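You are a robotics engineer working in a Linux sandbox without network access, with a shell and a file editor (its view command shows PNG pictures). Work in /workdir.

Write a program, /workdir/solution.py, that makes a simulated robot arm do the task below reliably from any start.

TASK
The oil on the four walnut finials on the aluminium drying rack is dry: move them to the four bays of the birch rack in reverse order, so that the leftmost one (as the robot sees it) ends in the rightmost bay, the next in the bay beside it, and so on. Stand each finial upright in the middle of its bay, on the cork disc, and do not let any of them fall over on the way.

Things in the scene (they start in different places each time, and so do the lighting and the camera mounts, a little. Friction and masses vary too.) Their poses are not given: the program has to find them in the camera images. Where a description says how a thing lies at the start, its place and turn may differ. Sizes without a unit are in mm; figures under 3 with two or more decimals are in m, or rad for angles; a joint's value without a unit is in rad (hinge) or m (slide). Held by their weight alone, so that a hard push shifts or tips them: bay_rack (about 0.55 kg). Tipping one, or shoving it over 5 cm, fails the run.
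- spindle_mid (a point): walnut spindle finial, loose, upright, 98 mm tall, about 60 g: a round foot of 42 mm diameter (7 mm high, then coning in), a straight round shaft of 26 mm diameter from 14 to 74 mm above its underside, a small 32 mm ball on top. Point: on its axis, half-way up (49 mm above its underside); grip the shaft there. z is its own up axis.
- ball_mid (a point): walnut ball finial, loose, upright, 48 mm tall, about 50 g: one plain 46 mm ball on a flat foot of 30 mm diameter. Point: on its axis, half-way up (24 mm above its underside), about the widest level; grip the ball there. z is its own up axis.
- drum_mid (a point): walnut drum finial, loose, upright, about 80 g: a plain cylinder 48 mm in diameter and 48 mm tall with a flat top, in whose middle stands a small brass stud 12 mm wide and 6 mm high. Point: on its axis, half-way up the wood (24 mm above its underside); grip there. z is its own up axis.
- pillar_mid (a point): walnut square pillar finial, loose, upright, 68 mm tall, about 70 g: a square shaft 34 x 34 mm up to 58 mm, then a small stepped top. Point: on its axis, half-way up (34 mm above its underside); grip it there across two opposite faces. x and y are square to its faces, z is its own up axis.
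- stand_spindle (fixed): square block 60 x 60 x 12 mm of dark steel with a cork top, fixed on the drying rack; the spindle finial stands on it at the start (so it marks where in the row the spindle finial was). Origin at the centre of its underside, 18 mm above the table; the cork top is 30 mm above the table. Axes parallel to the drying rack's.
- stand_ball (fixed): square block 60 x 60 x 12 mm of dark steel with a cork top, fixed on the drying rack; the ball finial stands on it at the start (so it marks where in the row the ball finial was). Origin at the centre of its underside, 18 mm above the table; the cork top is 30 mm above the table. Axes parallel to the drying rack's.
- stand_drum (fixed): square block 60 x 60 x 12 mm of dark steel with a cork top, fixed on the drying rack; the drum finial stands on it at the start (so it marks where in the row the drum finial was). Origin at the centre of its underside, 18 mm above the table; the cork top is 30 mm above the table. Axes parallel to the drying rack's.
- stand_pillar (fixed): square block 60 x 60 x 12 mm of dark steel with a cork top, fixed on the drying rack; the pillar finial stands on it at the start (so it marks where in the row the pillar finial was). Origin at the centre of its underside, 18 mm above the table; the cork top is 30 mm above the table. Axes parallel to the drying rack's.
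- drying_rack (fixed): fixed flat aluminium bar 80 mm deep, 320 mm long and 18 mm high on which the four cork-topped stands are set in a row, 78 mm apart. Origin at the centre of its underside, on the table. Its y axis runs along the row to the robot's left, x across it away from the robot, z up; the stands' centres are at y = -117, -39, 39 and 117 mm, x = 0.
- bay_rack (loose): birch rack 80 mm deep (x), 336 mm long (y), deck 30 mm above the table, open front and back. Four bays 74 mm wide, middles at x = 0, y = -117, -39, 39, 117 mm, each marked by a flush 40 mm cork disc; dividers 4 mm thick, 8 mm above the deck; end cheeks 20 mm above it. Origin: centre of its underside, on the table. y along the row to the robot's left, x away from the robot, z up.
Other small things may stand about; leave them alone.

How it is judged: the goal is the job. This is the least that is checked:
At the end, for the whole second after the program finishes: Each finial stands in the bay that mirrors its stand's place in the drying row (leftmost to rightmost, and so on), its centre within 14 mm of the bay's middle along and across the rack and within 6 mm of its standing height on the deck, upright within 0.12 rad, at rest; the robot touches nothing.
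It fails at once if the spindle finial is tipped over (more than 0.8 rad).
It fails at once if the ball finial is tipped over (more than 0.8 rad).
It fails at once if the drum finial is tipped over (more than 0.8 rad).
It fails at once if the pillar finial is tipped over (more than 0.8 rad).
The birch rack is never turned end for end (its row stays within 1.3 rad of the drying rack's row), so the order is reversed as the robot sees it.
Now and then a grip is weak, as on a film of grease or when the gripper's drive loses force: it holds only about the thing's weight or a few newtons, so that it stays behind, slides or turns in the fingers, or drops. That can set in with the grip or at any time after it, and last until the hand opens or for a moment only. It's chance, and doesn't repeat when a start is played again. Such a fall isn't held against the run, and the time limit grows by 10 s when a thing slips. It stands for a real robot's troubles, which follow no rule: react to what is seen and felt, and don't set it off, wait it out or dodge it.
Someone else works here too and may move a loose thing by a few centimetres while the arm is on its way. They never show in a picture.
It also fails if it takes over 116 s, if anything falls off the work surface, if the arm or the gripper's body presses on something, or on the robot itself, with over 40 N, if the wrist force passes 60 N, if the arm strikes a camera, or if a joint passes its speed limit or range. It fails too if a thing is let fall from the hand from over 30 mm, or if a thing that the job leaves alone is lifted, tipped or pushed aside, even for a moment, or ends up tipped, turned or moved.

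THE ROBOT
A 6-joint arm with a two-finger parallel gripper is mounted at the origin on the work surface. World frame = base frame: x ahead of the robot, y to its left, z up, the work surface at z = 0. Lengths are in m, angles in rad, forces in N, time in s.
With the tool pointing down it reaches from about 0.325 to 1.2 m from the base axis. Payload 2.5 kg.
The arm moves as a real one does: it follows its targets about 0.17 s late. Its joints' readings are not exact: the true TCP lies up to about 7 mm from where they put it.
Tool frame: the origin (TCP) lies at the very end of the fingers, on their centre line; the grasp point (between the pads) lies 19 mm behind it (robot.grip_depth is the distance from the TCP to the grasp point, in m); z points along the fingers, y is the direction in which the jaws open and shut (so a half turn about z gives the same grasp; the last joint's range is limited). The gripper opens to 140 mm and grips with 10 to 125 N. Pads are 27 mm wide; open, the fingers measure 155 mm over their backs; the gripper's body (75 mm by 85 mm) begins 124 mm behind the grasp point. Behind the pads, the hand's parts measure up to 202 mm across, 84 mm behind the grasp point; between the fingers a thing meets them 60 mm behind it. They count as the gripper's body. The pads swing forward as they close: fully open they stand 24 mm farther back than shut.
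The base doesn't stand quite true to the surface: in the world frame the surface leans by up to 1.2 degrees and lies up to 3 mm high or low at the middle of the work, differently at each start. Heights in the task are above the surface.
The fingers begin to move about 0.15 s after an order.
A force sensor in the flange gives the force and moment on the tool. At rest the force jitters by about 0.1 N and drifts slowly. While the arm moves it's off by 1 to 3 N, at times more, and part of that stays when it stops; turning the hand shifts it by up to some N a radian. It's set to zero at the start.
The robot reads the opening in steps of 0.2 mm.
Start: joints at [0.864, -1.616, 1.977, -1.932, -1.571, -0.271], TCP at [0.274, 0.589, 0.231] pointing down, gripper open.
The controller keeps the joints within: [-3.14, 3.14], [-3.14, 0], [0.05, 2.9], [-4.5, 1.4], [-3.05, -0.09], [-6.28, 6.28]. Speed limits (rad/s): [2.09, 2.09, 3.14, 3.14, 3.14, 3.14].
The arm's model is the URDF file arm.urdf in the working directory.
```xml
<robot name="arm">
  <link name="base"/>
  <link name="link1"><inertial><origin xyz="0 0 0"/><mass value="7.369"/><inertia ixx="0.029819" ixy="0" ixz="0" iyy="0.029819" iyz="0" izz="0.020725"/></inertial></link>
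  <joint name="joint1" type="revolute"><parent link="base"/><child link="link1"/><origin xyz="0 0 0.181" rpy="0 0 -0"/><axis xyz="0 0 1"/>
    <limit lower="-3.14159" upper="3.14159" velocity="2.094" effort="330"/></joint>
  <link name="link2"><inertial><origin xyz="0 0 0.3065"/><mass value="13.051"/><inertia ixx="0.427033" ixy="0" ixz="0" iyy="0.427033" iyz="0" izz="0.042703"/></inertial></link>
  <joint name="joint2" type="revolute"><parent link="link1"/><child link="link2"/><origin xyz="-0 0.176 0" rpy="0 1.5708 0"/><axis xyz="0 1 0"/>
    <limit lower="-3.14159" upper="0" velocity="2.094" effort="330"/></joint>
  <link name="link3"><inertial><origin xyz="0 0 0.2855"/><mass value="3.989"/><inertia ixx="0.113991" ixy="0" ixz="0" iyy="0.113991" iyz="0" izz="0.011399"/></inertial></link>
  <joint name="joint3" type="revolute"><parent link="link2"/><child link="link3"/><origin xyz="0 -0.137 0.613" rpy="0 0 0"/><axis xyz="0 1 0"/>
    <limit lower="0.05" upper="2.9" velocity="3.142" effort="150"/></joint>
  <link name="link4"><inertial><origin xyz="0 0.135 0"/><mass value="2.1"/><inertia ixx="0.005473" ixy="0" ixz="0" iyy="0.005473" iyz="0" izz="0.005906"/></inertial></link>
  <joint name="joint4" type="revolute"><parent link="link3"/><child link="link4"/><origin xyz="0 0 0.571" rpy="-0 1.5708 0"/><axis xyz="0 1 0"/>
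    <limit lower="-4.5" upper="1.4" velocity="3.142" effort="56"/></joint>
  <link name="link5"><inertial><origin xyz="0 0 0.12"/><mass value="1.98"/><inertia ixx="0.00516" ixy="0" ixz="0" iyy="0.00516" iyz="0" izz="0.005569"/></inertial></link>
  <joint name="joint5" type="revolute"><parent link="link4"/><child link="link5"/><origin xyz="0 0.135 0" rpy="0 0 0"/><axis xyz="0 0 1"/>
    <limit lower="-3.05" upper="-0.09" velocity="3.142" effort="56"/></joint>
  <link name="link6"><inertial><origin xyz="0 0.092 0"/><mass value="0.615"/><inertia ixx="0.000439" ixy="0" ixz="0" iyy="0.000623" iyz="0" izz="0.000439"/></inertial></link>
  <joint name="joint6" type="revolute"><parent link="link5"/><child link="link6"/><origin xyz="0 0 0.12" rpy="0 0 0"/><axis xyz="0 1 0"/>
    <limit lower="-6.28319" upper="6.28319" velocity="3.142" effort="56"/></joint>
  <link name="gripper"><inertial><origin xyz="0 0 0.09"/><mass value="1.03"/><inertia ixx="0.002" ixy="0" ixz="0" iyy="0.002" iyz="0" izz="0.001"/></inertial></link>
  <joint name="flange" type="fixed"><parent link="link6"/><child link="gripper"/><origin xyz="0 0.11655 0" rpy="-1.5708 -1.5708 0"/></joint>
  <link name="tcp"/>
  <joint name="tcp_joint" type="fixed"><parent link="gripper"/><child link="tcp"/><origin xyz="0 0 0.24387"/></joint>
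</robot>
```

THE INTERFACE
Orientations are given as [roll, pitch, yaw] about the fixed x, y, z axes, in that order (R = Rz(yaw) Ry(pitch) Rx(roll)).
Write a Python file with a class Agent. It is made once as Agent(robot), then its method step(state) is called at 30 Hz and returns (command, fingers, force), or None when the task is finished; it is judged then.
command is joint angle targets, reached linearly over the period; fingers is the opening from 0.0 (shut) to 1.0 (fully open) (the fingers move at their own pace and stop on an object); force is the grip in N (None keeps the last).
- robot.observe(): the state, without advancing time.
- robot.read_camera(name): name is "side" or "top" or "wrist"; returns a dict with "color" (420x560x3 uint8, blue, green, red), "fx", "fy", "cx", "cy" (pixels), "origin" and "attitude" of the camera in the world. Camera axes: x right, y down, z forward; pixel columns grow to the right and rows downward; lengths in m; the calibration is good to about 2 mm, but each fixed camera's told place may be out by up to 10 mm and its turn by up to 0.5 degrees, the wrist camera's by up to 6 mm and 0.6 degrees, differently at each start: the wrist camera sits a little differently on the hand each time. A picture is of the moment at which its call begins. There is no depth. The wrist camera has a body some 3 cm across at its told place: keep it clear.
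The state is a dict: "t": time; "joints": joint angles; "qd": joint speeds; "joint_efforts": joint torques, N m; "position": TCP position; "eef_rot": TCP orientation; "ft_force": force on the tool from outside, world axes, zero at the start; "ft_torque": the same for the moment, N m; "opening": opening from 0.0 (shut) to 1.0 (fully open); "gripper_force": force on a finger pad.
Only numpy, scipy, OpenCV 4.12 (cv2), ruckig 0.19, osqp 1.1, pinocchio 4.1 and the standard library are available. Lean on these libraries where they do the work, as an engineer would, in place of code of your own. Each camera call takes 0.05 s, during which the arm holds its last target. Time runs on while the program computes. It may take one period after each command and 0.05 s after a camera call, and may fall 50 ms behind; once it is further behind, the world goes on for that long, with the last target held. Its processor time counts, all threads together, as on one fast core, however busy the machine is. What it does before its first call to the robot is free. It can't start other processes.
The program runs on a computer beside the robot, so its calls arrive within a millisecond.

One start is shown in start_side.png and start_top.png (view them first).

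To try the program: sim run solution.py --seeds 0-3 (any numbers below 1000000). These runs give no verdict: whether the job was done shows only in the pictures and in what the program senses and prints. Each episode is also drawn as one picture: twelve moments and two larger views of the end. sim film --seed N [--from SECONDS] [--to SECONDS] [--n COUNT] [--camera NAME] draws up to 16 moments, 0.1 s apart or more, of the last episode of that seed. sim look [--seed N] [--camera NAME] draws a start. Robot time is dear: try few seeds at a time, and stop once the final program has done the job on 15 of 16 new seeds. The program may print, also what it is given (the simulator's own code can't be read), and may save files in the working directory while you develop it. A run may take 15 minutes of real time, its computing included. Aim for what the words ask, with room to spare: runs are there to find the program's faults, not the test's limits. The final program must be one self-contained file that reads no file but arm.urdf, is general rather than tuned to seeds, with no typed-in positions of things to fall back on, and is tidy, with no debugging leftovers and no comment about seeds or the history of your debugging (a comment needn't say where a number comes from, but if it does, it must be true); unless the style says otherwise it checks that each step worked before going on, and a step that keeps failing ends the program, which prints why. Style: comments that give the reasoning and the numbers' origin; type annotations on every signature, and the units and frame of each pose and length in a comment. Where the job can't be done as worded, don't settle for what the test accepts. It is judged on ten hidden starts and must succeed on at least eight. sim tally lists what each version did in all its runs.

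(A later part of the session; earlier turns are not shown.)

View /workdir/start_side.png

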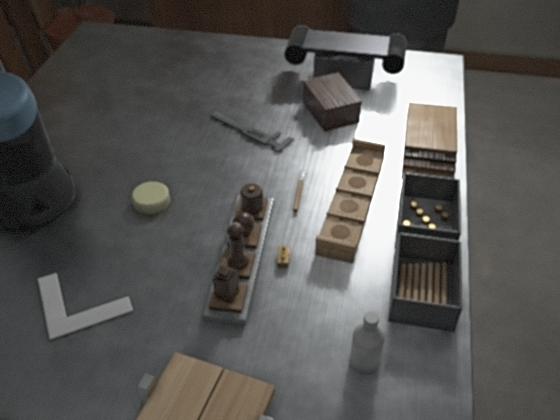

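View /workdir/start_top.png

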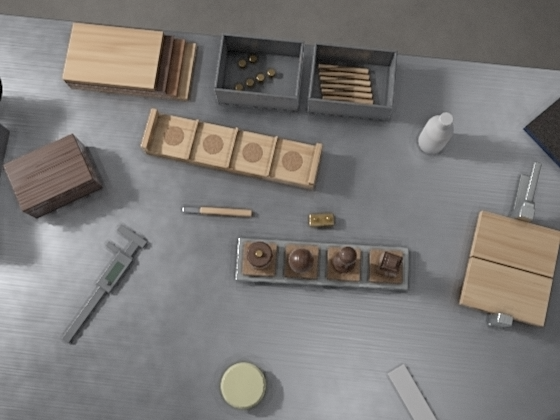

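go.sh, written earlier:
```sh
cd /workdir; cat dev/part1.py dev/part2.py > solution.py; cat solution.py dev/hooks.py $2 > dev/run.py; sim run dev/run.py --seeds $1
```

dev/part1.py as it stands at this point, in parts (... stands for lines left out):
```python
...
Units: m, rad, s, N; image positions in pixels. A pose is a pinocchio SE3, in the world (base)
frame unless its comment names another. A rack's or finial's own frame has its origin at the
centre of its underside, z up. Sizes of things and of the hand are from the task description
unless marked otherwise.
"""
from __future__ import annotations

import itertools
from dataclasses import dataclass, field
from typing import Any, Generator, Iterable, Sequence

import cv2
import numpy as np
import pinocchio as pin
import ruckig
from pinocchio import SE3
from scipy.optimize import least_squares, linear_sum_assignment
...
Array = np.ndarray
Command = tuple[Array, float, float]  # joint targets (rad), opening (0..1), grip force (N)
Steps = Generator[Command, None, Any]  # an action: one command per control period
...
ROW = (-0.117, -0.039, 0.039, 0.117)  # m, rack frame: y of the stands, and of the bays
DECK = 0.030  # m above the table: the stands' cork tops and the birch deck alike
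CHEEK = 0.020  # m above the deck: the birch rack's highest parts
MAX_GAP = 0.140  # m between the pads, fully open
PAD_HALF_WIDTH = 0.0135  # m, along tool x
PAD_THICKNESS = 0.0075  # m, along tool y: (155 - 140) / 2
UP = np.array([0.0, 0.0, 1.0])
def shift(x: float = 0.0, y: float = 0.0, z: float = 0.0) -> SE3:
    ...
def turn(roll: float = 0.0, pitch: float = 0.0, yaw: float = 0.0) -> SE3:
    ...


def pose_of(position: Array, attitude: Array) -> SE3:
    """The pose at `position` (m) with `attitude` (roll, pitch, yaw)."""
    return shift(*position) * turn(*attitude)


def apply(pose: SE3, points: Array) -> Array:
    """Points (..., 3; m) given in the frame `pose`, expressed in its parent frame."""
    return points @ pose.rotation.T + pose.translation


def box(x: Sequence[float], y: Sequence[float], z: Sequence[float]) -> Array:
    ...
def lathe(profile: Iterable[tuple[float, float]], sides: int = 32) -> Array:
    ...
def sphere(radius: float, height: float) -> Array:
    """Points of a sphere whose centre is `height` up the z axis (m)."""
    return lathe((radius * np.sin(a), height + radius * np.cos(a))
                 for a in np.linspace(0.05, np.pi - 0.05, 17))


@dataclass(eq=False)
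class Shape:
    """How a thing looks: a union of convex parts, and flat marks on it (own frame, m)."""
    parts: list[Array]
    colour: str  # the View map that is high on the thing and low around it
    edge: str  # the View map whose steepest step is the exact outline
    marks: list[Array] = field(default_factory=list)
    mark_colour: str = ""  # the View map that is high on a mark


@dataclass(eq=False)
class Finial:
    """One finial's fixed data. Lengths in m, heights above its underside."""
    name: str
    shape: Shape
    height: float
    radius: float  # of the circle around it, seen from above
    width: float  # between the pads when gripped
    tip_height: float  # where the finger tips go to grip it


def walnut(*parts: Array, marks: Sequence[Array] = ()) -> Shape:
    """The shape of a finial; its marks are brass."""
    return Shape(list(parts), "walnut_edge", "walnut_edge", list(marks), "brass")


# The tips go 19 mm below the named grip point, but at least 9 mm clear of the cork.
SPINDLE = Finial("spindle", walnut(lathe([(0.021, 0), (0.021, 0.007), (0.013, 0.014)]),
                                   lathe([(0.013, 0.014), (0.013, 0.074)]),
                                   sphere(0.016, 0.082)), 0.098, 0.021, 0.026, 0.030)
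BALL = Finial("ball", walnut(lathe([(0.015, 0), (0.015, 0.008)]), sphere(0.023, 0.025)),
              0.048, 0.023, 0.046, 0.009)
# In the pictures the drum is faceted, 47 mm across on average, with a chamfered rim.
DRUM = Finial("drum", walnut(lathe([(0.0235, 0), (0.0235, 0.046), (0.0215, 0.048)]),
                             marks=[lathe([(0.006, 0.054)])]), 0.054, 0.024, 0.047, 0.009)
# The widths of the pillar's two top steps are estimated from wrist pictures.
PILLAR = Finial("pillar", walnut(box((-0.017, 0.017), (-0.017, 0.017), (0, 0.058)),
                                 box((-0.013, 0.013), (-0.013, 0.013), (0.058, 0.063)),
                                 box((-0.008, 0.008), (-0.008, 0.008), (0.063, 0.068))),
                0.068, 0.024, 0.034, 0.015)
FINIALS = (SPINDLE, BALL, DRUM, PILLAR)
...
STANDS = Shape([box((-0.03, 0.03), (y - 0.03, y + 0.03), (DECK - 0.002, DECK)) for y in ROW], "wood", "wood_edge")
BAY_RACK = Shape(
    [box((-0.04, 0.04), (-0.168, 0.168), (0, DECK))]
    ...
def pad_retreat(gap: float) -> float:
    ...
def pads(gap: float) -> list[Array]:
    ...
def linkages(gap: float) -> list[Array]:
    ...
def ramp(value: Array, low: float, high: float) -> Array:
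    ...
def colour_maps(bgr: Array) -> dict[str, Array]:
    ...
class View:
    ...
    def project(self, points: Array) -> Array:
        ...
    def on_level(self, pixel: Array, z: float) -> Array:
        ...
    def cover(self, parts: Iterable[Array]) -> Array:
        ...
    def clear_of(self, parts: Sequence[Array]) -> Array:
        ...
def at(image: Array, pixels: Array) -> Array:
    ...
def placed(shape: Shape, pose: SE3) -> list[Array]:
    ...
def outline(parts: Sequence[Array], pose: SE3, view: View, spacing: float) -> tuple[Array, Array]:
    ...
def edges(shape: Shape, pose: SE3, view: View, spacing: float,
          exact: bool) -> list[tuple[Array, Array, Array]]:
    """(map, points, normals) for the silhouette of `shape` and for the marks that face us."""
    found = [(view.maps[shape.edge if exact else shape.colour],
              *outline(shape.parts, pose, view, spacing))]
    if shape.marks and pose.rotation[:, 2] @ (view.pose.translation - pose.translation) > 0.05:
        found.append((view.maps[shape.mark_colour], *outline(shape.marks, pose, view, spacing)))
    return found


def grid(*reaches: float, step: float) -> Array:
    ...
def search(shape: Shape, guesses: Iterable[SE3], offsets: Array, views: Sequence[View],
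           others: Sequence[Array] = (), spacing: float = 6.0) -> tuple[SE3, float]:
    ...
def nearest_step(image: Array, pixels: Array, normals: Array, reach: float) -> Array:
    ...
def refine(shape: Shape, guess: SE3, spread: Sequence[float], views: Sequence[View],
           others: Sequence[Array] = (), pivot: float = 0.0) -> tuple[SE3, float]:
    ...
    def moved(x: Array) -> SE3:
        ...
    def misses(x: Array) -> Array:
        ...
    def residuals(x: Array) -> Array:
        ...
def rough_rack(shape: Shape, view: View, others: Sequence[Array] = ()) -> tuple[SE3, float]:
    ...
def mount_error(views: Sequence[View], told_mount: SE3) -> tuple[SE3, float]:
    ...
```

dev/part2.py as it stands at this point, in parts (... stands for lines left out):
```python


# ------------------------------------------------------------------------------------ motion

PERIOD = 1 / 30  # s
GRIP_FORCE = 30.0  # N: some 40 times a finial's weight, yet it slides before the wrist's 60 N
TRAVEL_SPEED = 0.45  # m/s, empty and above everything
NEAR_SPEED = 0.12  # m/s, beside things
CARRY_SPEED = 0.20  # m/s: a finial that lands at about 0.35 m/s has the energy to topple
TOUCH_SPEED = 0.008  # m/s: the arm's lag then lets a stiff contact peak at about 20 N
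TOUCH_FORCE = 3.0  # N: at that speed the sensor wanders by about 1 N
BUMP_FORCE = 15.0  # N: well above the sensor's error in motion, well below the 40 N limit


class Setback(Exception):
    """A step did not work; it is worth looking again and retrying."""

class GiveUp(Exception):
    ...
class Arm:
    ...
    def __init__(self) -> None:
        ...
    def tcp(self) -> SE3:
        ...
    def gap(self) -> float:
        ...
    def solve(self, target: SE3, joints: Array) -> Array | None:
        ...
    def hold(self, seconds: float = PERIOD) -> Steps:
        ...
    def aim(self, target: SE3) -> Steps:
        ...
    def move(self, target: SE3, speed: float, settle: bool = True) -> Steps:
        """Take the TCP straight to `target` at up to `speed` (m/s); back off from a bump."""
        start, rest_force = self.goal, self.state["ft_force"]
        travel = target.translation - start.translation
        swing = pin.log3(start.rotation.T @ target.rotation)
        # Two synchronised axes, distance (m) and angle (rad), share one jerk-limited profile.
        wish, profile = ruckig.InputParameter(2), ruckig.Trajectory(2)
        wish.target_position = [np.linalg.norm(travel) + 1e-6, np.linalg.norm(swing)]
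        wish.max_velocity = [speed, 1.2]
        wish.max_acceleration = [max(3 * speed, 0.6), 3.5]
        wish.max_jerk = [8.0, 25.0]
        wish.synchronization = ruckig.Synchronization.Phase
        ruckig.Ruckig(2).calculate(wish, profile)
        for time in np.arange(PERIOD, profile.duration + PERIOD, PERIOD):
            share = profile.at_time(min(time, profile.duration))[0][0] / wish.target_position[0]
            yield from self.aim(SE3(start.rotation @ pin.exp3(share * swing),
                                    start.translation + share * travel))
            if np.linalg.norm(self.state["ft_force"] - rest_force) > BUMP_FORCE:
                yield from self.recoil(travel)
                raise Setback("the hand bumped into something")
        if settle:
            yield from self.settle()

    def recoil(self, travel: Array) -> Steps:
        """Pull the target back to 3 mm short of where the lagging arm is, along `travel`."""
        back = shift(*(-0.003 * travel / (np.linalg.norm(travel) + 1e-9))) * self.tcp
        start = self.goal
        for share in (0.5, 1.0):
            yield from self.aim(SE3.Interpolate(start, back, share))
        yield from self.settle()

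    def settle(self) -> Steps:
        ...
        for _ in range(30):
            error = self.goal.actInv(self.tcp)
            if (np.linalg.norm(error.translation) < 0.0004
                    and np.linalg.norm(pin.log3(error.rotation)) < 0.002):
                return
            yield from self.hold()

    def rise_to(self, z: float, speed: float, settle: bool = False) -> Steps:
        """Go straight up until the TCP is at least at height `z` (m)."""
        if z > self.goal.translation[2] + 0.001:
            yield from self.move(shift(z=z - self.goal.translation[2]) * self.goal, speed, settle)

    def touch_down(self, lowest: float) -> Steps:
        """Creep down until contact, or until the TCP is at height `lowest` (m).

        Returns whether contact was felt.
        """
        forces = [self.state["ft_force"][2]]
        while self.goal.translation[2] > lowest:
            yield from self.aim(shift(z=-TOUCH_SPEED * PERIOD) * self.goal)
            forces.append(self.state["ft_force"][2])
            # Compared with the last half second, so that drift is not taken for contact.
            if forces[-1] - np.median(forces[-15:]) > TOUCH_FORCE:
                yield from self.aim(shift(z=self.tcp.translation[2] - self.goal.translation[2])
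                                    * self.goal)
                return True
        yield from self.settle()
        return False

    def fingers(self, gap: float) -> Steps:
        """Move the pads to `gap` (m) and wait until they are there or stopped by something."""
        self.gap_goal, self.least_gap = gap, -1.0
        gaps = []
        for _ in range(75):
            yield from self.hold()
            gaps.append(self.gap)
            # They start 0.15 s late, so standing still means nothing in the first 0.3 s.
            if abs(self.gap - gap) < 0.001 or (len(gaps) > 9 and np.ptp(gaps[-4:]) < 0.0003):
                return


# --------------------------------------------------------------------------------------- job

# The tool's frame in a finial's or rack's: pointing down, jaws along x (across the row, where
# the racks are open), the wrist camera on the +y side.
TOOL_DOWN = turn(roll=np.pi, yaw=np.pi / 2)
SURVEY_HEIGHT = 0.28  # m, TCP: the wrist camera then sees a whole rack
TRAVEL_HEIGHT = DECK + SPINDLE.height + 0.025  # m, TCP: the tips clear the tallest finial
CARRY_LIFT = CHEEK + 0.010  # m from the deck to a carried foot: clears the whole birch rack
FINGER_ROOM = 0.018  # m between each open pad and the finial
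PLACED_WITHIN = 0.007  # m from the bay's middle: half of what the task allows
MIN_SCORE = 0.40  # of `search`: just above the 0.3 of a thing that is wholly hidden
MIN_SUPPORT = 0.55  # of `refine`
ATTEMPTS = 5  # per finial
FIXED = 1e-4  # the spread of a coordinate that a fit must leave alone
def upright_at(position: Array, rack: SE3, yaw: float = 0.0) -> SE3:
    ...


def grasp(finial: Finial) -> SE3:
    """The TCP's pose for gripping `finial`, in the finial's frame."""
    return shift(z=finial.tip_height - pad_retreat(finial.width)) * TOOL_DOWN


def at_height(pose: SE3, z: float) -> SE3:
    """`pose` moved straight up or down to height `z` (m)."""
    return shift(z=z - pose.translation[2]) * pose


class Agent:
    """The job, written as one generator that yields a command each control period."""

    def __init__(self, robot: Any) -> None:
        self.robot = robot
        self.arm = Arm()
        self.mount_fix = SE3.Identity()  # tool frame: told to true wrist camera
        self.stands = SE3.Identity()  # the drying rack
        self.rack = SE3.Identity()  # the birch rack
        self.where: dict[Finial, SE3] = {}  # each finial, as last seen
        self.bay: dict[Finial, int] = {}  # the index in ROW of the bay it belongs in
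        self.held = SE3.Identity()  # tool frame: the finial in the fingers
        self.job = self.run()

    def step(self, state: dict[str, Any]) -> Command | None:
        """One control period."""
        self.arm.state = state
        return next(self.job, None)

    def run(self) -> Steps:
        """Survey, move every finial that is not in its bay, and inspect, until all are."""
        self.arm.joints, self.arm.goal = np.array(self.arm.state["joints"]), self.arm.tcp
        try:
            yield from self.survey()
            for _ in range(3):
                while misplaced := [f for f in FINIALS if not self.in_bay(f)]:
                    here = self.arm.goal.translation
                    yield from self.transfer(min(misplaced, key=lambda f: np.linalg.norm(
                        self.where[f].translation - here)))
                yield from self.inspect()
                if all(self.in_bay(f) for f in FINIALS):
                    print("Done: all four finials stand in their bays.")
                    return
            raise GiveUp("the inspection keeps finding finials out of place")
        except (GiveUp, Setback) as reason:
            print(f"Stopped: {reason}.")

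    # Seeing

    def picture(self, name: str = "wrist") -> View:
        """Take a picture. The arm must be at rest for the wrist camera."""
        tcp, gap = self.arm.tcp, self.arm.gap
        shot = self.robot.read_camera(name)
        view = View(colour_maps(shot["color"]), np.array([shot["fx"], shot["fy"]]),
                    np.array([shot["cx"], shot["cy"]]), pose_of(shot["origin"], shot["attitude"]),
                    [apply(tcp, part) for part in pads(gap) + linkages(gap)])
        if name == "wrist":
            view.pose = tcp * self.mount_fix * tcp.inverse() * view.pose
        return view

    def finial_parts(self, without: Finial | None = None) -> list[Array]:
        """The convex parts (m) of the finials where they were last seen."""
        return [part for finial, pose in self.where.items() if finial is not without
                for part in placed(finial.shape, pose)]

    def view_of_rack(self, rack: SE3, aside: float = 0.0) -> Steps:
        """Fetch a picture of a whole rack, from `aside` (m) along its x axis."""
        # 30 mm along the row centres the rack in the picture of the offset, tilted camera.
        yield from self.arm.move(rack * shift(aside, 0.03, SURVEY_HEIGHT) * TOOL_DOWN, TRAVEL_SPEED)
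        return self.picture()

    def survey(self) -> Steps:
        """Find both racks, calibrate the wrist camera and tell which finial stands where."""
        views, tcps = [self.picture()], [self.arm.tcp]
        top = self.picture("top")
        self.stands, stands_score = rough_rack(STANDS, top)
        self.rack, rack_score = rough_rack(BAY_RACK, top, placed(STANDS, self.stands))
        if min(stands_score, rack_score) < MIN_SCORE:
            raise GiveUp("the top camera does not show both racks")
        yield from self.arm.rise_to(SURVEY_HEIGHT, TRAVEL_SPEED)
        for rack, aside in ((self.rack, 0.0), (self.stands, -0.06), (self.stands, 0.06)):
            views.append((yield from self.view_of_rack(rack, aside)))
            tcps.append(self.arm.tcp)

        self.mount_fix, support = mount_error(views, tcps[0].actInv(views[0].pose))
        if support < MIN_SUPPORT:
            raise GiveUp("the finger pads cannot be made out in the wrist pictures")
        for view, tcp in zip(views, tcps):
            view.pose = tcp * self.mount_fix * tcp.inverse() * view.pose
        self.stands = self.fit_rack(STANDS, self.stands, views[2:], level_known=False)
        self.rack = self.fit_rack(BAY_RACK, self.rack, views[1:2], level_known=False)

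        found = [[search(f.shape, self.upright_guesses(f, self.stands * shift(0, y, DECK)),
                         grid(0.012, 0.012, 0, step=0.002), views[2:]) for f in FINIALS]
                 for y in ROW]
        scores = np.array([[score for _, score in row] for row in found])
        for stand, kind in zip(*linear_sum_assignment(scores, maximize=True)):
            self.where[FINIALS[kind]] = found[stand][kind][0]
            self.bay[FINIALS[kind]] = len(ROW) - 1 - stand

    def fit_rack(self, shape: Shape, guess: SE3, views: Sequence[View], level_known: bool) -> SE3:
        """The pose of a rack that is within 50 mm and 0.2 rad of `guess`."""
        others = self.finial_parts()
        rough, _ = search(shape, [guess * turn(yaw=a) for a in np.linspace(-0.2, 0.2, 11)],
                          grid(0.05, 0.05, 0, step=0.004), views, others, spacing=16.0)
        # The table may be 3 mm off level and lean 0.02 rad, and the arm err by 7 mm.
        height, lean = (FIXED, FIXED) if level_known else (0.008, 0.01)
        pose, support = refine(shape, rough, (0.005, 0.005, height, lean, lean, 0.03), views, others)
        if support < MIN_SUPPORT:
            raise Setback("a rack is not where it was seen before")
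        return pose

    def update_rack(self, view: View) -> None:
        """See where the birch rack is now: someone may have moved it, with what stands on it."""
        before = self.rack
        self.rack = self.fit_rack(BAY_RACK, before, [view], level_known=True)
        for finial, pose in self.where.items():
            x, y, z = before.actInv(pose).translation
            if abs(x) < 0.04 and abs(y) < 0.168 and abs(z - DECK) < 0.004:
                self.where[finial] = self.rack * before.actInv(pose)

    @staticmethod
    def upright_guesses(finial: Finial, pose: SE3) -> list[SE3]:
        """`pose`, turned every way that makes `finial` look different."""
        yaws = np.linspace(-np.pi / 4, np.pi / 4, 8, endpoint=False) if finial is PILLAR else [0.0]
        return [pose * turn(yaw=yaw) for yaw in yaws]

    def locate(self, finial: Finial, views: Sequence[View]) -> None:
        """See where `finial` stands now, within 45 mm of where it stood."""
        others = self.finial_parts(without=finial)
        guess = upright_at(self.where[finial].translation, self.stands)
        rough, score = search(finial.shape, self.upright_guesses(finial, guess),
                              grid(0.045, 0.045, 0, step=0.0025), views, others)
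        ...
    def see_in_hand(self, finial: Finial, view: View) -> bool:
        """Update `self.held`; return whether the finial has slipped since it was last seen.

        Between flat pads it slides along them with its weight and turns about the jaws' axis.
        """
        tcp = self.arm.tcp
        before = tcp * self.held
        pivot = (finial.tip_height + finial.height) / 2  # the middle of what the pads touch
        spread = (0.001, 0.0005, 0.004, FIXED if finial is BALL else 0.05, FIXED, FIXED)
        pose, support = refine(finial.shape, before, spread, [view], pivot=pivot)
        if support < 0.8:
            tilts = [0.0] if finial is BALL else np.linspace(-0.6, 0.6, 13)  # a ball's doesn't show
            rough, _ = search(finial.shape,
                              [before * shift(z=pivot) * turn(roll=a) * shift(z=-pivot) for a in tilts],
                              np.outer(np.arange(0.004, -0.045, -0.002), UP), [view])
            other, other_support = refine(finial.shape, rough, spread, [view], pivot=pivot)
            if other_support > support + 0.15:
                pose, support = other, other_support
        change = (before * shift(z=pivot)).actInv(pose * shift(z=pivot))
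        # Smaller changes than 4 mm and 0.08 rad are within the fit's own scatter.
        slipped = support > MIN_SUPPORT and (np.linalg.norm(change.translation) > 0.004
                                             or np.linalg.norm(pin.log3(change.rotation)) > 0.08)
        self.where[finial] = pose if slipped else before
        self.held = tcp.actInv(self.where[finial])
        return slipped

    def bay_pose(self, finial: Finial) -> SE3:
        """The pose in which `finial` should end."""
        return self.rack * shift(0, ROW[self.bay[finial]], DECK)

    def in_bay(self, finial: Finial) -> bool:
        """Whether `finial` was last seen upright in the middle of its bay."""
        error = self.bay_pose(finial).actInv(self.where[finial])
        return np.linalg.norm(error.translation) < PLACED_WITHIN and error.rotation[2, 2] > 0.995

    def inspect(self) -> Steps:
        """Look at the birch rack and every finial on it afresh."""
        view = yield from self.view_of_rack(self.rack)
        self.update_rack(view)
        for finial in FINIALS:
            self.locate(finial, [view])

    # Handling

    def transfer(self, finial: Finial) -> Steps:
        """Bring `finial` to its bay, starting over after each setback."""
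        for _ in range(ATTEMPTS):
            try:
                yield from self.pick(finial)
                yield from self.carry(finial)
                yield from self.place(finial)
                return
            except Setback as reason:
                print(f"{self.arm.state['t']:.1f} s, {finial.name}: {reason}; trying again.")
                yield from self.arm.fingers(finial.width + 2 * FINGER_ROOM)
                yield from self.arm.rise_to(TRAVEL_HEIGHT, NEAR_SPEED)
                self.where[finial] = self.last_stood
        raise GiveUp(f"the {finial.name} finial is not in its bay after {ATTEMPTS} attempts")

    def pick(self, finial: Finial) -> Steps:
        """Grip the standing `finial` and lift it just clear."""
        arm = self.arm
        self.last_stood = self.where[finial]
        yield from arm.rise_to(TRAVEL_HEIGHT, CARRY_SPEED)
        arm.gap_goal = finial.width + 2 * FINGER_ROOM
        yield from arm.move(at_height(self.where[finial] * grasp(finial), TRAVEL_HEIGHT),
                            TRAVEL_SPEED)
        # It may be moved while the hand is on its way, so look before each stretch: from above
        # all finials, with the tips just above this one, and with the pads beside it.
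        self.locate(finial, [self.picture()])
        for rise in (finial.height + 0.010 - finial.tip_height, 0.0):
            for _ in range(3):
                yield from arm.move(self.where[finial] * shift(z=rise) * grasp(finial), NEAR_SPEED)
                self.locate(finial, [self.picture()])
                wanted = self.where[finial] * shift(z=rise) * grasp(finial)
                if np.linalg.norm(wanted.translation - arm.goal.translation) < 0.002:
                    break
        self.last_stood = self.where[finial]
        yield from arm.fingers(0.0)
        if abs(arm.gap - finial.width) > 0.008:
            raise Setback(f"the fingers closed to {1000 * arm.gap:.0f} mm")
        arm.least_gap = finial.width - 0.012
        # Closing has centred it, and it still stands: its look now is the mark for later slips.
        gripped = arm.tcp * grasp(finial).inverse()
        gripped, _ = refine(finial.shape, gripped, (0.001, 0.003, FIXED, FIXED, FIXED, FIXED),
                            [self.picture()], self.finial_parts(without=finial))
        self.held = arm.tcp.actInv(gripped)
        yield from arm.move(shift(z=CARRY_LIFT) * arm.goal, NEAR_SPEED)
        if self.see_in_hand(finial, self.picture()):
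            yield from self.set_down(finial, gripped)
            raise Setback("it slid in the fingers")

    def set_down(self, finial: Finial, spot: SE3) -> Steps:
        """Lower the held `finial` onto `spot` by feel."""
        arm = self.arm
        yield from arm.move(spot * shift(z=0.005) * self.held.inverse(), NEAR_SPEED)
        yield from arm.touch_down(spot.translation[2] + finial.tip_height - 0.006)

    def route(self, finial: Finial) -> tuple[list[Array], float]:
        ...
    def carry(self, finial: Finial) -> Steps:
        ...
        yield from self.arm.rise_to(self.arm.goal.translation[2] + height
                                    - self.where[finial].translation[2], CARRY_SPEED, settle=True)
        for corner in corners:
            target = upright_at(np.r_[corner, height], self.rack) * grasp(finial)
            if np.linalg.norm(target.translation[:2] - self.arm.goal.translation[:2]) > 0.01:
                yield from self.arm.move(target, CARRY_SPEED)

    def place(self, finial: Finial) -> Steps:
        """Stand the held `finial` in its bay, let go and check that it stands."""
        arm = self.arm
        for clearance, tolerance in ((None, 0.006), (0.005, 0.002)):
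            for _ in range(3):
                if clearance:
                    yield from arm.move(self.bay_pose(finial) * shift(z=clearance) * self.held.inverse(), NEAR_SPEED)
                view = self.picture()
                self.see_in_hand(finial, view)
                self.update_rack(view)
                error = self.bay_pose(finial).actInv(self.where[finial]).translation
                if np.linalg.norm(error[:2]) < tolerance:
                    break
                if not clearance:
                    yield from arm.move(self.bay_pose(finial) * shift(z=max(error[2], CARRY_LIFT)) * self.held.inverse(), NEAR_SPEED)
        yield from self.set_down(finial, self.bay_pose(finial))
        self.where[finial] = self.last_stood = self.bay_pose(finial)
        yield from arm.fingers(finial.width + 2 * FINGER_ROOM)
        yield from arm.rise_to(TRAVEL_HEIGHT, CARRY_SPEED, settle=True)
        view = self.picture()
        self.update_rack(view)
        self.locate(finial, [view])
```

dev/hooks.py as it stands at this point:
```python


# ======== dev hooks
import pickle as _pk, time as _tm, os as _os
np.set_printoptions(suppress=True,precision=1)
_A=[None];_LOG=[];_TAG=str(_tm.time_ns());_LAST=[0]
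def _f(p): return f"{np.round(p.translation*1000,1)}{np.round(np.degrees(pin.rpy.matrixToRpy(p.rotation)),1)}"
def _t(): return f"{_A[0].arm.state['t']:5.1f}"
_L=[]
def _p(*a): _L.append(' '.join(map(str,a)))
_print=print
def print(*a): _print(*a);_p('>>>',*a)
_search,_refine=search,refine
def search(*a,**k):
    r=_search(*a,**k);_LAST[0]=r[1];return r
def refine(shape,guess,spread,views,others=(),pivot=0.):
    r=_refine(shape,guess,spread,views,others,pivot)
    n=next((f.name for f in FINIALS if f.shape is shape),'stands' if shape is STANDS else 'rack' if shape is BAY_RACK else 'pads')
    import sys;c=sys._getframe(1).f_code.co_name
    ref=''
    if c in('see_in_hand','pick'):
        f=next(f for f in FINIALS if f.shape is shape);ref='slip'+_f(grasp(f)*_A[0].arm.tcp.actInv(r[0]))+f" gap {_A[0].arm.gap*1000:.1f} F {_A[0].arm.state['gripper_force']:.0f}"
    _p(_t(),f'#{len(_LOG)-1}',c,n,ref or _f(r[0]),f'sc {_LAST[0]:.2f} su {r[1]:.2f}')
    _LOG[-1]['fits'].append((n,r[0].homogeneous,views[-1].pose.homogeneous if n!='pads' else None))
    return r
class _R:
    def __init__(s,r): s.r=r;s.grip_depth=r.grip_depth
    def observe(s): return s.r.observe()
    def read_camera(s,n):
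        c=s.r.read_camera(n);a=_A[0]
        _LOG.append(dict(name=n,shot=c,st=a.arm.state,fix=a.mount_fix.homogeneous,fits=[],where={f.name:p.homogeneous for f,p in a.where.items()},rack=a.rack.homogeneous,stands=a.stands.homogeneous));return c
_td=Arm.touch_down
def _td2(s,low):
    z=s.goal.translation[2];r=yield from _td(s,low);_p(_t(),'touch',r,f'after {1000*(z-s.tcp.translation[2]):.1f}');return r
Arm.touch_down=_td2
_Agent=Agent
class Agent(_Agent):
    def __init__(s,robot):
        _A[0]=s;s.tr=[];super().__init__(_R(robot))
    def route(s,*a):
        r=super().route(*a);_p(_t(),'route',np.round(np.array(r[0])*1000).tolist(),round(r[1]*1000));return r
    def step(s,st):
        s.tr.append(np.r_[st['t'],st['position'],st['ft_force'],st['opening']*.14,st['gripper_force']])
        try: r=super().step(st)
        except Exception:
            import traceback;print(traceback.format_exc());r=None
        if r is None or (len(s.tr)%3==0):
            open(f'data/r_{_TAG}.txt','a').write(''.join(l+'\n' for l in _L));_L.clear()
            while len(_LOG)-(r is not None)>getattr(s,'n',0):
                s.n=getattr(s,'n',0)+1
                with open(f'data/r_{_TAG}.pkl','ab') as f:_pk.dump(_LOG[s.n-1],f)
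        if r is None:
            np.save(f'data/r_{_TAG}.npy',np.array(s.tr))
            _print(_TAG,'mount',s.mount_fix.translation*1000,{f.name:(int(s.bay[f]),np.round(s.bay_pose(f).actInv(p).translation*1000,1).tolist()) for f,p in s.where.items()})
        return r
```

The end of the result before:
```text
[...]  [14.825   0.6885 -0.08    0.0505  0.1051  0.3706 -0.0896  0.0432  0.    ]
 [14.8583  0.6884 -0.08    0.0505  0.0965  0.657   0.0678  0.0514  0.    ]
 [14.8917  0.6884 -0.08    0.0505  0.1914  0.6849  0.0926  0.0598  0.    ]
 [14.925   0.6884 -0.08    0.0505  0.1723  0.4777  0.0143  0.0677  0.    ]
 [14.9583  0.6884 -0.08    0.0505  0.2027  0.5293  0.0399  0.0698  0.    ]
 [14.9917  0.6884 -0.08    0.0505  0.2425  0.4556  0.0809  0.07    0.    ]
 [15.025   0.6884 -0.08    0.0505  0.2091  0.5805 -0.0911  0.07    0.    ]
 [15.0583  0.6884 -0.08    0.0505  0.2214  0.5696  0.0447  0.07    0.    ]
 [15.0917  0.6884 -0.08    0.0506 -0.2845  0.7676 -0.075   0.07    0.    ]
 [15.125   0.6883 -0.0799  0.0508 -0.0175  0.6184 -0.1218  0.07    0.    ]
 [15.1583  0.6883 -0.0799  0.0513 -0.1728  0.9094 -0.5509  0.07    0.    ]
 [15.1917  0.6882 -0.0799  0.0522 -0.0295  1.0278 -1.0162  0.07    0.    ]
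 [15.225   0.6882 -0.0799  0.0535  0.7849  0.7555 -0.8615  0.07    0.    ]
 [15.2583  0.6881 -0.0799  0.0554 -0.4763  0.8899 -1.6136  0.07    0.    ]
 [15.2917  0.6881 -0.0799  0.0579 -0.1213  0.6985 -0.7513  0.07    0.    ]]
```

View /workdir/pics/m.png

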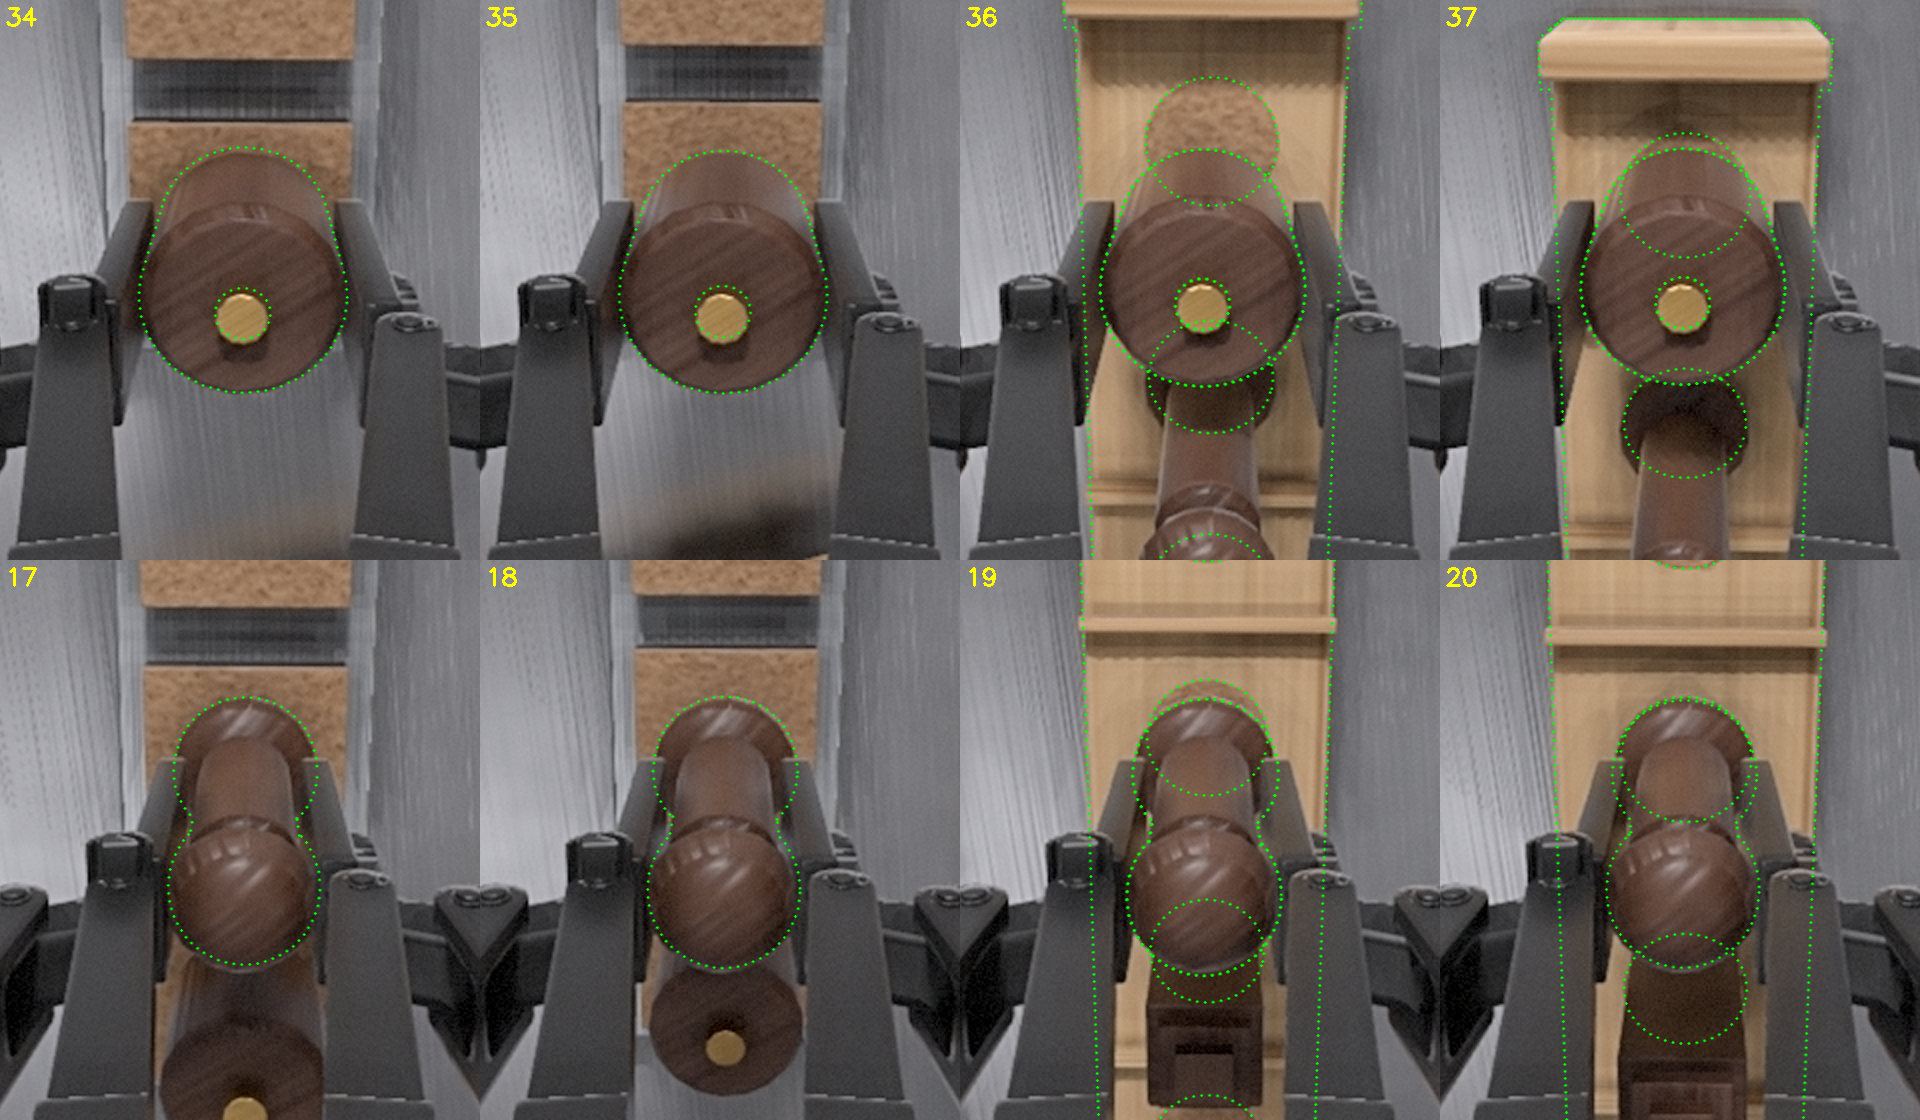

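```bash
cd /workdir; python3 - <<'E'
s=open('dev/part1.py').read()
s=s.replace("import itertools\nfrom dataclasses import dataclass, field","import itertools\nfrom dataclasses import dataclass, field, replace")
s=s.replace('''    tip_height: float  # where the finger tips go to grip it
''','''    tip_height: float  # where the finger tips go to grip it
    contact: float  # the middle of what the pads then touch
''')
s=s.replace('''# The tips go 19 mm below the named grip point, but at least 9 mm clear of the cork.
''','''# The tips go 19 mm below the named grip point, but at least 9 mm clear of the cork. With the
# spindle's shaft between them, the long flat pads meet its wider knob first and hold that.
''')
s=s.replace("0.098, 0.021, 0.026, 0.030)","0.098, 0.021, 0.032, 0.030, 0.082)").replace("0.048, 0.023, 0.046, 0.009)","0.048, 0.023, 0.046, 0.009, 0.025)")
s=s.replace("0.054, 0.024, 0.047, 0.009)","0.054, 0.024, 0.047, 0.009, 0.028)").replace("0.068, 0.024, 0.034, 0.015)","0.068, 0.024, 0.034, 0.015, 0.036)")
s=s.replace("marks=[lathe([(0.006, 0.054)])])","marks=[lathe([(0.006, 0.052), (0.006, 0.054)])]),\n             ").replace("             , 0.054","              0.054")
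s=s.replace('''    if shape.marks and pose.rotation[:, 2] @ (view.pose.translation - pose.translation) > 0.05:''','''    if shape.marks and pose.rotation[:, 2] @ (view.pose.translation - pose.translation) > -0.1:''')
open('dev/part1.py','w').write(s)

s=open('dev/part2.py').read()
s=s.replace("GRIP_FORCE = 30.0  # N: some 40 times a finial's weight, yet it slides before the wrist's 60 N","GRIP_FORCE = 18.0  # N: over 20 times a finial's weight, yet light enough to yield in a knock")
s=s.replace('''TOUCH_FORCE = 3.0  # N: at that speed the sensor wanders by about 1 N''','''TOUCH_FORCE = 4.5  # N: at such speeds the sensor wanders by 1 to 2 N''')
s=s.replace('''            if np.linalg.norm(self.state["ft_force"] - rest_force) > BUMP_FORCE:
                yield from self.recoil(travel)
                raise Setback("the hand bumped into something")
        if settle:
            yield from self.settle()
''','''            yield from self.guard(rest_force, travel)
        for _ in range(30 if settle else 0):
            if self.arrived():
                break
            yield from self.hold()
            yield from self.guard(rest_force, travel)
''')
a=s.index("    def recoil");b=s.index("    def rise_to")
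s=s[:a]+'''    def guard(self, rest_force: Array, travel: Array) -> Steps:
        """On a bump, pull the target back along `travel` to 3 mm short of the lagging arm."""
        if np.linalg.norm(self.state["ft_force"] - rest_force) > BUMP_FORCE:
            start = self.goal
            back = shift(*(-0.003 * travel / (np.linalg.norm(travel) + 1e-9))) * self.tcp
            for share in (0.25, 0.5, 0.75, 1.0):
                yield from self.aim(SE3.Interpolate(start, back, share))
            yield from self.hold(0.3)
            raise Setback("the hand bumped into something")

    def arrived(self) -> bool:
        """Whether the arm is within 0.4 mm and 0.002 rad of its target."""
        error = self.goal.actInv(self.tcp)
        return (np.linalg.norm(error.translation) < 0.0004
                and np.linalg.norm(pin.log3(error.rotation)) < 0.002)

'''+s[b:]
a=s.index("    def touch_down");b=s.index("    def fingers")
s=s[:a]+'''    def touch_down(self, expected: float, lowest: float) -> Steps:
        """Creep down until contact, which is `expected` at that TCP height (m), or to `lowest`.

        All the way is felt, since what is held may slide at any time and so touch early.
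        """
        forces = [self.state["ft_force"][2]]
        while (z := self.goal.translation[2]) > lowest:
            speed = TOUCH_SPEED * (1 if z < expected + 0.006 else 2)
            yield from self.aim(shift(z=-speed * PERIOD) * self.goal)
            forces.append(self.state["ft_force"][2])
            # Compared with the last half second, so that drift is not taken for contact.
            if forces[-1] - np.median(forces[-15:]) > TOUCH_FORCE:
                yield from self.aim(at_height(self.goal, self.tcp.translation[2]))
                break
        yield from self.hold(0.2)

'''+s[b:]
s=s.replace('''def at_height(pose: SE3, z: float) -> SE3:
    """`pose` moved straight up or down to height `z` (m)."""
    return shift(z=z - pose.translation[2]) * pose


''','')
a=s.index("                while misplaced");b=s.index("                yield from self.inspect()")
s=s[:a]+'''                # From right to left: the wrist camera looks to the left, so it always has an
                # empty bay's disc or the end cheek ahead to place the rack by.
                for finial in sorted(FINIALS, key=self.bay.get):
                    yield from self.transfer(finial)
'''+s[b:]
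a=s.index("    def fit_rack");b=s.index("    @staticmethod")
s=s[:a]+'''    def fit_rack(self, shape: Shape, guess: SE3, views: Sequence[View], level_known: bool) -> SE3:
        """The pose of a rack that is within 50 mm and 0.2 rad of `guess`."""
        others = self.finial_parts()
        rough, score = search(shape, [guess * turn(yaw=a) for a in np.linspace(-0.2, 0.2, 11)],
                              grid(0.05, 0.05, 0, step=0.004), views, others, spacing=14.0)
        # A view may show little but the long sides; then it is no proof of a move along them.
        _, unmoved_score = search(shape, [guess], np.zeros((1, 3)), views, others, spacing=14.0)
        # The table may be 3 mm off level and lean 0.02 rad, and the arm err by 7 mm.
        height, lean = (FIXED, FIXED) if level_known else (0.008, 0.01)
        pose, support = refine(shape, rough if score > unmoved_score + 0.02 else guess,
                               (0.005, 0.005, height, lean, lean, 0.03), views, others)
        if support < MIN_SUPPORT:
            raise Setback("a rack is not where it was seen before")
        return pose

    def update_rack(self, view: View) -> None:
        """See where the birch rack is now: someone may have moved it, with what stands on it."""
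        before = self.rack
        standing = {finial: before.actInv(pose) for finial, pose in self.where.items()
                    if np.all(np.abs(before.actInv(pose).translation - DECK * UP)
                              < (0.04, 0.168, 0.004)) and finial is not self.holding}
        # The shadow around a finial would pass for a disc, so only empty bays' discs are sought.
        discs = [disc for disc, y in zip(BAY_RACK.marks, ROW)
                 if all(abs(pose.translation[1] - y) > 0.04 for pose in standing.values())]
        self.rack = self.fit_rack(replace(BAY_RACK, marks=discs), before, [view], level_known=True)
        self.where.update({finial: self.rack * pose for finial, pose in standing.items()})

'''+s[b:]
s=s.replace("        pivot = (finial.tip_height + finial.height) / 2  # the middle of what the pads touch\n","        pivot = finial.contact\n")
s=s.replace("        self.held = SE3.Identity()  # tool frame: the finial in the fingers\n","        self.holding: Finial | None = None\n        self.held = SE3.Identity()  # tool frame: the finial in the fingers\n")
a=s.index("    def bay_pose")
s=s[:a]+'''    def floor_at(self, point: Array) -> float:
        """The height (m) of the surface under `point` (m): a rack's top or the table."""
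        on_rack, on_stands = (apply(pose.inverse(), point) for pose in (self.rack, self.stands))
        if abs(on_rack[0]) < 0.04 and abs(on_rack[1]) < 0.168:
            return point[2] - on_rack[2] + DECK
        if abs(on_stands[0]) < 0.04 and abs(on_stands[1]) < 0.16:
            return point[2] - on_stands[2] + DECK
        return point[2] - (on_rack[2] + on_stands[2]) / 2

    def strays(self, finial: Finial, view: View) -> list[Array]:
        """Pixels of the walnut patches in `view` that could be `finial`, nearest its last place first."""
        mask = (view.maps["walnut"] > 0.5) & view.clear_of(self.finial_parts(without=finial))
        mask = cv2.morphologyEx(mask.astype(np.uint8), cv2.MORPH_OPEN, np.ones((5, 5), np.uint8))
        _, _, stats, centres = cv2.connectedComponentsWithStats(mask)
        areas = stats[:, cv2.CC_STAT_AREA] * (view.pose.translation[2] / view.focal[0]) ** 2
        last = view.project(self.where[finial].translation)
        # From any side a finial covers 1200 to 4000 mm2; part of it may be hidden.
        return sorted(centres[(areas > 0.0004) & (areas < 0.006)],
                      key=lambda pixel: np.linalg.norm(pixel - last))

    def find(self, finial: Finial) -> Steps:
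        """Find `finial` in any attitude near where it was last seen, from two sides."""
        arm = self.arm
        yield from arm.rise_to(TRAVEL_HEIGHT + 0.03, CARRY_SPEED)
        arm.gap_goal = MAX_GAP
        above = upright_at(np.r_[self.where[finial].translation[:2], FIND_HEIGHT], self.stands)
        views = []
        for aside in (-0.05, 0.05):
            yield from arm.move(above * shift(aside, -0.02) * TOOL_DOWN, TRAVEL_SPEED)
            views.append(self.picture())
        others = self.finial_parts(without=finial)
        middle = finial.height / 2
        level = upright_at(np.zeros(3), self.stands)
        headings = np.linspace(0, 2 * np.pi, 24, endpoint=False)
        families = [self.upright_guesses(finial, level)] + [
            [level * turn(yaw=h) * turn(roll=tilt) for h in headings] for tilt in (1.2, 1.57, 1.9)]
        fits = []
        for view in views:
            for pixel in self.strays(finial, view)[:1]:
                # Its middle lies on the ray through the patch, 15 to 85 mm up.
                centre = view.on_level(pixel, self.stands.translation[2] + 0.05)
                ray = (view.pose.translation - centre) / (view.pose.translation - centre)[2]
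                offsets = (grid(0.009, 0.009, 0, step=0.003)[:, None]
                           + np.outer(np.linspace(-0.035, 0.035, 8), ray)).reshape(-1, 3)
                for family in families:
                    rough, _ = search(finial.shape, [shift(*centre) * attitude * shift(z=-middle)
                                                     for attitude in family], offsets, views, others)
                    spin = 0.15 if finial is PILLAR else FIXED
                    pose, support = refine(finial.shape, rough, (0.005, 0.005, 0.005, 0.1, 0.1, spin),
                                           views, others, pivot=middle)
                    _, score = search(finial.shape, [pose], np.zeros((1, 3)), views, others)
                    fits.append((score + support, pose))
            if fits and max(fit[0] for fit in fits) > MIN_SCORE + MIN_SUPPORT + 0.2:
                break
        quality, pose = max(fits, key=lambda fit: fit[0], default=(0.0, None))
        if quality < MIN_SCORE + MIN_SUPPORT:
            raise Setback("it is not to be seen")
        self.where[finial] = pose
        if pose.rotation[2, 2] > 0.95:
            foot = apply(pose, middle * UP)
            self.where[finial] = upright_at(np.r_[foot[:2], self.floor_at(foot)], self.stands)
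            self.locate(finial, views)

'''+s[a:]
s=s.replace("TRAVEL_HEIGHT = DECK","FIND_HEIGHT = 0.20  # m, TCP: the wrist camera then sees about 0.15 m all round\nTRAVEL_HEIGHT = DECK")
a=s.index("    def inspect");b=s.index("    def pick")
s=s[:a]+'''    def inspect(self) -> Steps:
        """Look at the birch rack and every finial on it afresh."""
        view = yield from self.view_of_rack(self.rack)
        self.update_rack(view)
        for finial in FINIALS:
            try:
                self.locate(finial, [view])
            except Setback:
                yield from self.find(finial)

    # Handling

    def transfer(self, finial: Finial) -> Steps:
        """Bring `finial` to its bay, finding it anew after each setback."""
        lost = False
        for _ in range(ATTEMPTS):
            try:
                if lost:
                    yield from self.let_go(finial)
                    yield from self.find(finial)
                if self.where[finial].rotation[2, 2] < 0.95:
                    raise GiveUp("it lies")
                if not self.in_bay(finial):
                    yield from self.pick(finial)
                    yield from self.carry(finial)
                    yield from self.place(finial)
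                if self.in_bay(finial):
                    return
                lost = False
            except Setback as reason:
                print(f"{self.arm.state['t']:.1f} s, {finial.name}: {reason}.")
                lost = True
        raise GiveUp(f"the {finial.name} finial is not in its bay after {ATTEMPTS} attempts")

    def let_go(self, finial: Finial) -> Steps:
        """Free the hand after a setback. What it still holds is first put down where it is."""
        arm = self.arm
        if self.holding:
            self.where[finial] = arm.tcp * self.held
            if arm.least_gap > 0:
                foot = self.where[finial].translation
                yield from self.set_down(finial, self.floor_at(foot))
        if self.holding or arm.gap_goal == 0:
            yield from arm.fingers(min(arm.gap + 2 * FINGER_ROOM, MAX_GAP))
        self.holding = None

'''+s[b:]
s=s.replace("        self.last_stood = self.where[finial]\n","")
s=s.replace("self.held = arm.tcp.actInv(gripped)","self.holding, self.held = finial, arm.tcp.actInv(gripped)")
a=s.index("        if self.see_in_hand(finial, self.picture()):");b=s.index("    def route")
s=s[:a]+'''        if self.see_in_hand(finial, self.picture()):
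            raise Setback("it slid in the fingers")

    def set_down(self, finial: Finial, floor: float) -> Steps:
        """Lower the held `finial` by feel onto a surface at height `floor` (m)."""
        above_foot = -(self.arm.goal.rotation @ self.held.translation)[2]
        # In a weak grip it slides up unfelt; so stop 6 mm below the usual grip, tips still clear.
        usual = min(above_foot, grasp(finial).translation[2])
        yield from self.arm.touch_down(floor + above_foot, floor + usual - 0.006)

'''+s[b:]
a=s.index("    def place(")
s=s[:a]+'''    def place(self, finial: Finial) -> Steps:
        """Stand the held `finial` in its bay, let go and see where it stands."""
        arm = self.arm
        for _ in range(3):
            view = self.picture()
            self.see_in_hand(finial, view)
            self.update_rack(view)
            # Aiming the finial, not the hand, undoes any turn it has made in the fingers.
            bay = self.bay_pose(finial)
            height = bay.actInv(self.where[finial]).translation[2]
            yield from arm.move(bay * shift(z=height) * self.held.inverse(), NEAR_SPEED)
            if height > CARRY_LIFT + 0.010:
                yield from arm.move(bay * shift(z=CARRY_LIFT) * self.held.inverse(), NEAR_SPEED)
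            yield from self.set_down(finial, bay.translation[2])
            # Before letting go, make sure that the rack was not moved during the descent.
            self.where[finial] = arm.tcp * self.held
            self.update_rack(self.picture())
            if np.linalg.norm(self.bay_pose(finial).actInv(self.where[finial]).translation[:2]) < 0.005:
                break
            yield from arm.move(shift(z=CARRY_LIFT) * arm.goal, NEAR_SPEED)
        else:
            raise Setback("its bay keeps moving")
        yield from arm.fingers(finial.width + 2 * FINGER_ROOM)
        self.holding, self.where[finial] = None, self.bay_pose(finial)
        yield from arm.rise_to(TRAVEL_HEIGHT, CARRY_SPEED, settle=True)
        view = self.picture()
        self.update_rack(view)
        self.locate(finial, [view])
'''
open('dev/part2.py','w').write(s)
s=open('dev/part1.py').read()
s=s.replace('''def apply(pose''','''def at_height(pose: SE3, z: float) -> SE3:
    """`pose` moved straight up or down to height `z` (m)."""
    return shift(z=z - pose.translation[2]) * pose


def apply(pose''')
open('dev/part1.py','w').write(s)
s=open('dev/hooks.py').read()
s=s.replace("'rack' if shape is BAY_RACK","'rack' if shape.parts is BAY_RACK.parts")
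a=s.index("def _td2");b=s.index("Arm.touch_down=_td2")
s=s[:a]+'''def _td2(s,e,low):
    yield from _td(s,e,low);_p(_t(),f'touch at {1000*(s.tcp.translation[2]-e):.1f} over expected; {1000*(s.tcp.translation[2]-low):.1f} over lowest')
'''+s[b:]
s=s.replace("            _print(_TAG","""            T=np.array(s.tr);k=np.flatnonzero((T[1:,8]<.6*GRIP_FORCE)&(T[:-1,8]>.8*GRIP_FORCE)&(T[1:,7]-T[:-1,7]<.0012));_print('force dips',T[k,0])
            _print(_TAG""")
open('dev/hooks.py','w').write(s)
E
grep -n "^DRUM" -A3 dev/part1.py; bash dev/go.sh 3-6
```

```text
120:DRUM = Finial("drum", walnut(lathe([(0.0235, 0), (0.0235, 0.046), (0.0215, 0.048)]),
121-                             marks=[lathe([(0.006, 0.052), (0.006, 0.054)])]),
122-              0.054, 0.024, 0.047, 0.009, 0.028)
123-# The widths of the pillar's two top steps are estimated from wrist pictures.
seed 3: ran (57.34 s, 1.62 s of it while the program computed)
  peaks (forces smoothed over 0.04 s; joint_speed as a share of its limit): {'wrist_N': 12.67, 'joint_speed': 0.54}; upsets: ['bay_rack was moved 25 mm at 2.9 s']
  printed:
    Done: all four finials stand in their bays.
    force dips []
    1799216925057022448 mount [-2.1 -0.3  1.1] {'spindle': (3, [-0.5, 1.1, -0.0]), 'pillar': (2, [-1.2, -0.4, 0.0]), 'ball': (1, [0.1, -1.9, 0.0]), 'drum': (0, [0.2, -1.0, -0.0])}
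seed 4: ran (55.78 s, 1.5 s of it while the program computed)
  peaks (forces smoothed over 0.04 s; joint_speed as a share of its limit): {'wrist_N': 9.53, 'joint_speed': 0.42}
  printed:
    Done: all four finials stand in their bays.
    force dips []
    1799216925057032868 mount [-3.1 -0.4 -5.8] {'pillar': (3, [0.4, 0.2, -0.0]), 'drum': (2, [0.4, -1.3, -0.0]), 'ball': (1, [0.6, -0.5, 0.0]), 'spindle': (0, [0.1, -1.7, -0.0])}
seed 5: ran (21.49 s, 1.54 s of it while the program computed)
  peaks (forces smoothed over 0.04 s; joint_speed as a share of its limit): {'wrist_N': 14.45, 'joint_speed': 0.52}
  printed:
    17.3 s, spindle: it does not stand where it was seen before.
    Stopped: it lies.
    force dips []
    1799216925057077534 mount [-6.2 -1.8 -3.6] {'drum': (3, [124.0, -259.0, 0.5]), 'pillar': (2, [119.3, -101.1, 0.6]), 'ball': (1, [119.3, 51.2, 0.8]), 'spindle': (0, [-2.2, 15.4, 16.9])}
seed 6: ran (58.68 s, 2.25 s of it while the program computed)
  peaks (forces smoothed over 0.04 s; joint_speed as a share of its limit): {'wrist_N': 10.26, 'joint_speed': 0.38}
  printed:
    32.5 s, ball: it does not stand where it was seen before.
    38.8 s, ball: it does not stand where it was seen before.
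    45.0 s, ball: it does not stand where it was seen before.
    51.2 s, ball: it does not stand where it was seen before.
    57.3 s, ball: it does not stand where it was seen before.
    Stopped: the ball finial is not in its bay after 5 attempts.
    force dips []
    1799216925057486705 mount [-1.8 -2.2  3. ] {'spindle': (3, [-177.4, -277.9, 1.6]), 'ball': (2, [-176.7, -123.2, 1.6]), 'pillar': (1, [0.7, 0.7, -0.0]), 'drum': (0, [0.5, -0.9, 0.0])}
seed 3 drawn, picture: /workdir/pics/film_12_3.png
seed 4 drawn, picture: /workdir/pics/film_12_4.png
seed 5 drawn, picture: /workdir/pics/film_12_5.png
seed 6 drawn, picture: /workdir/pics/film_12_6.png
4 run
```

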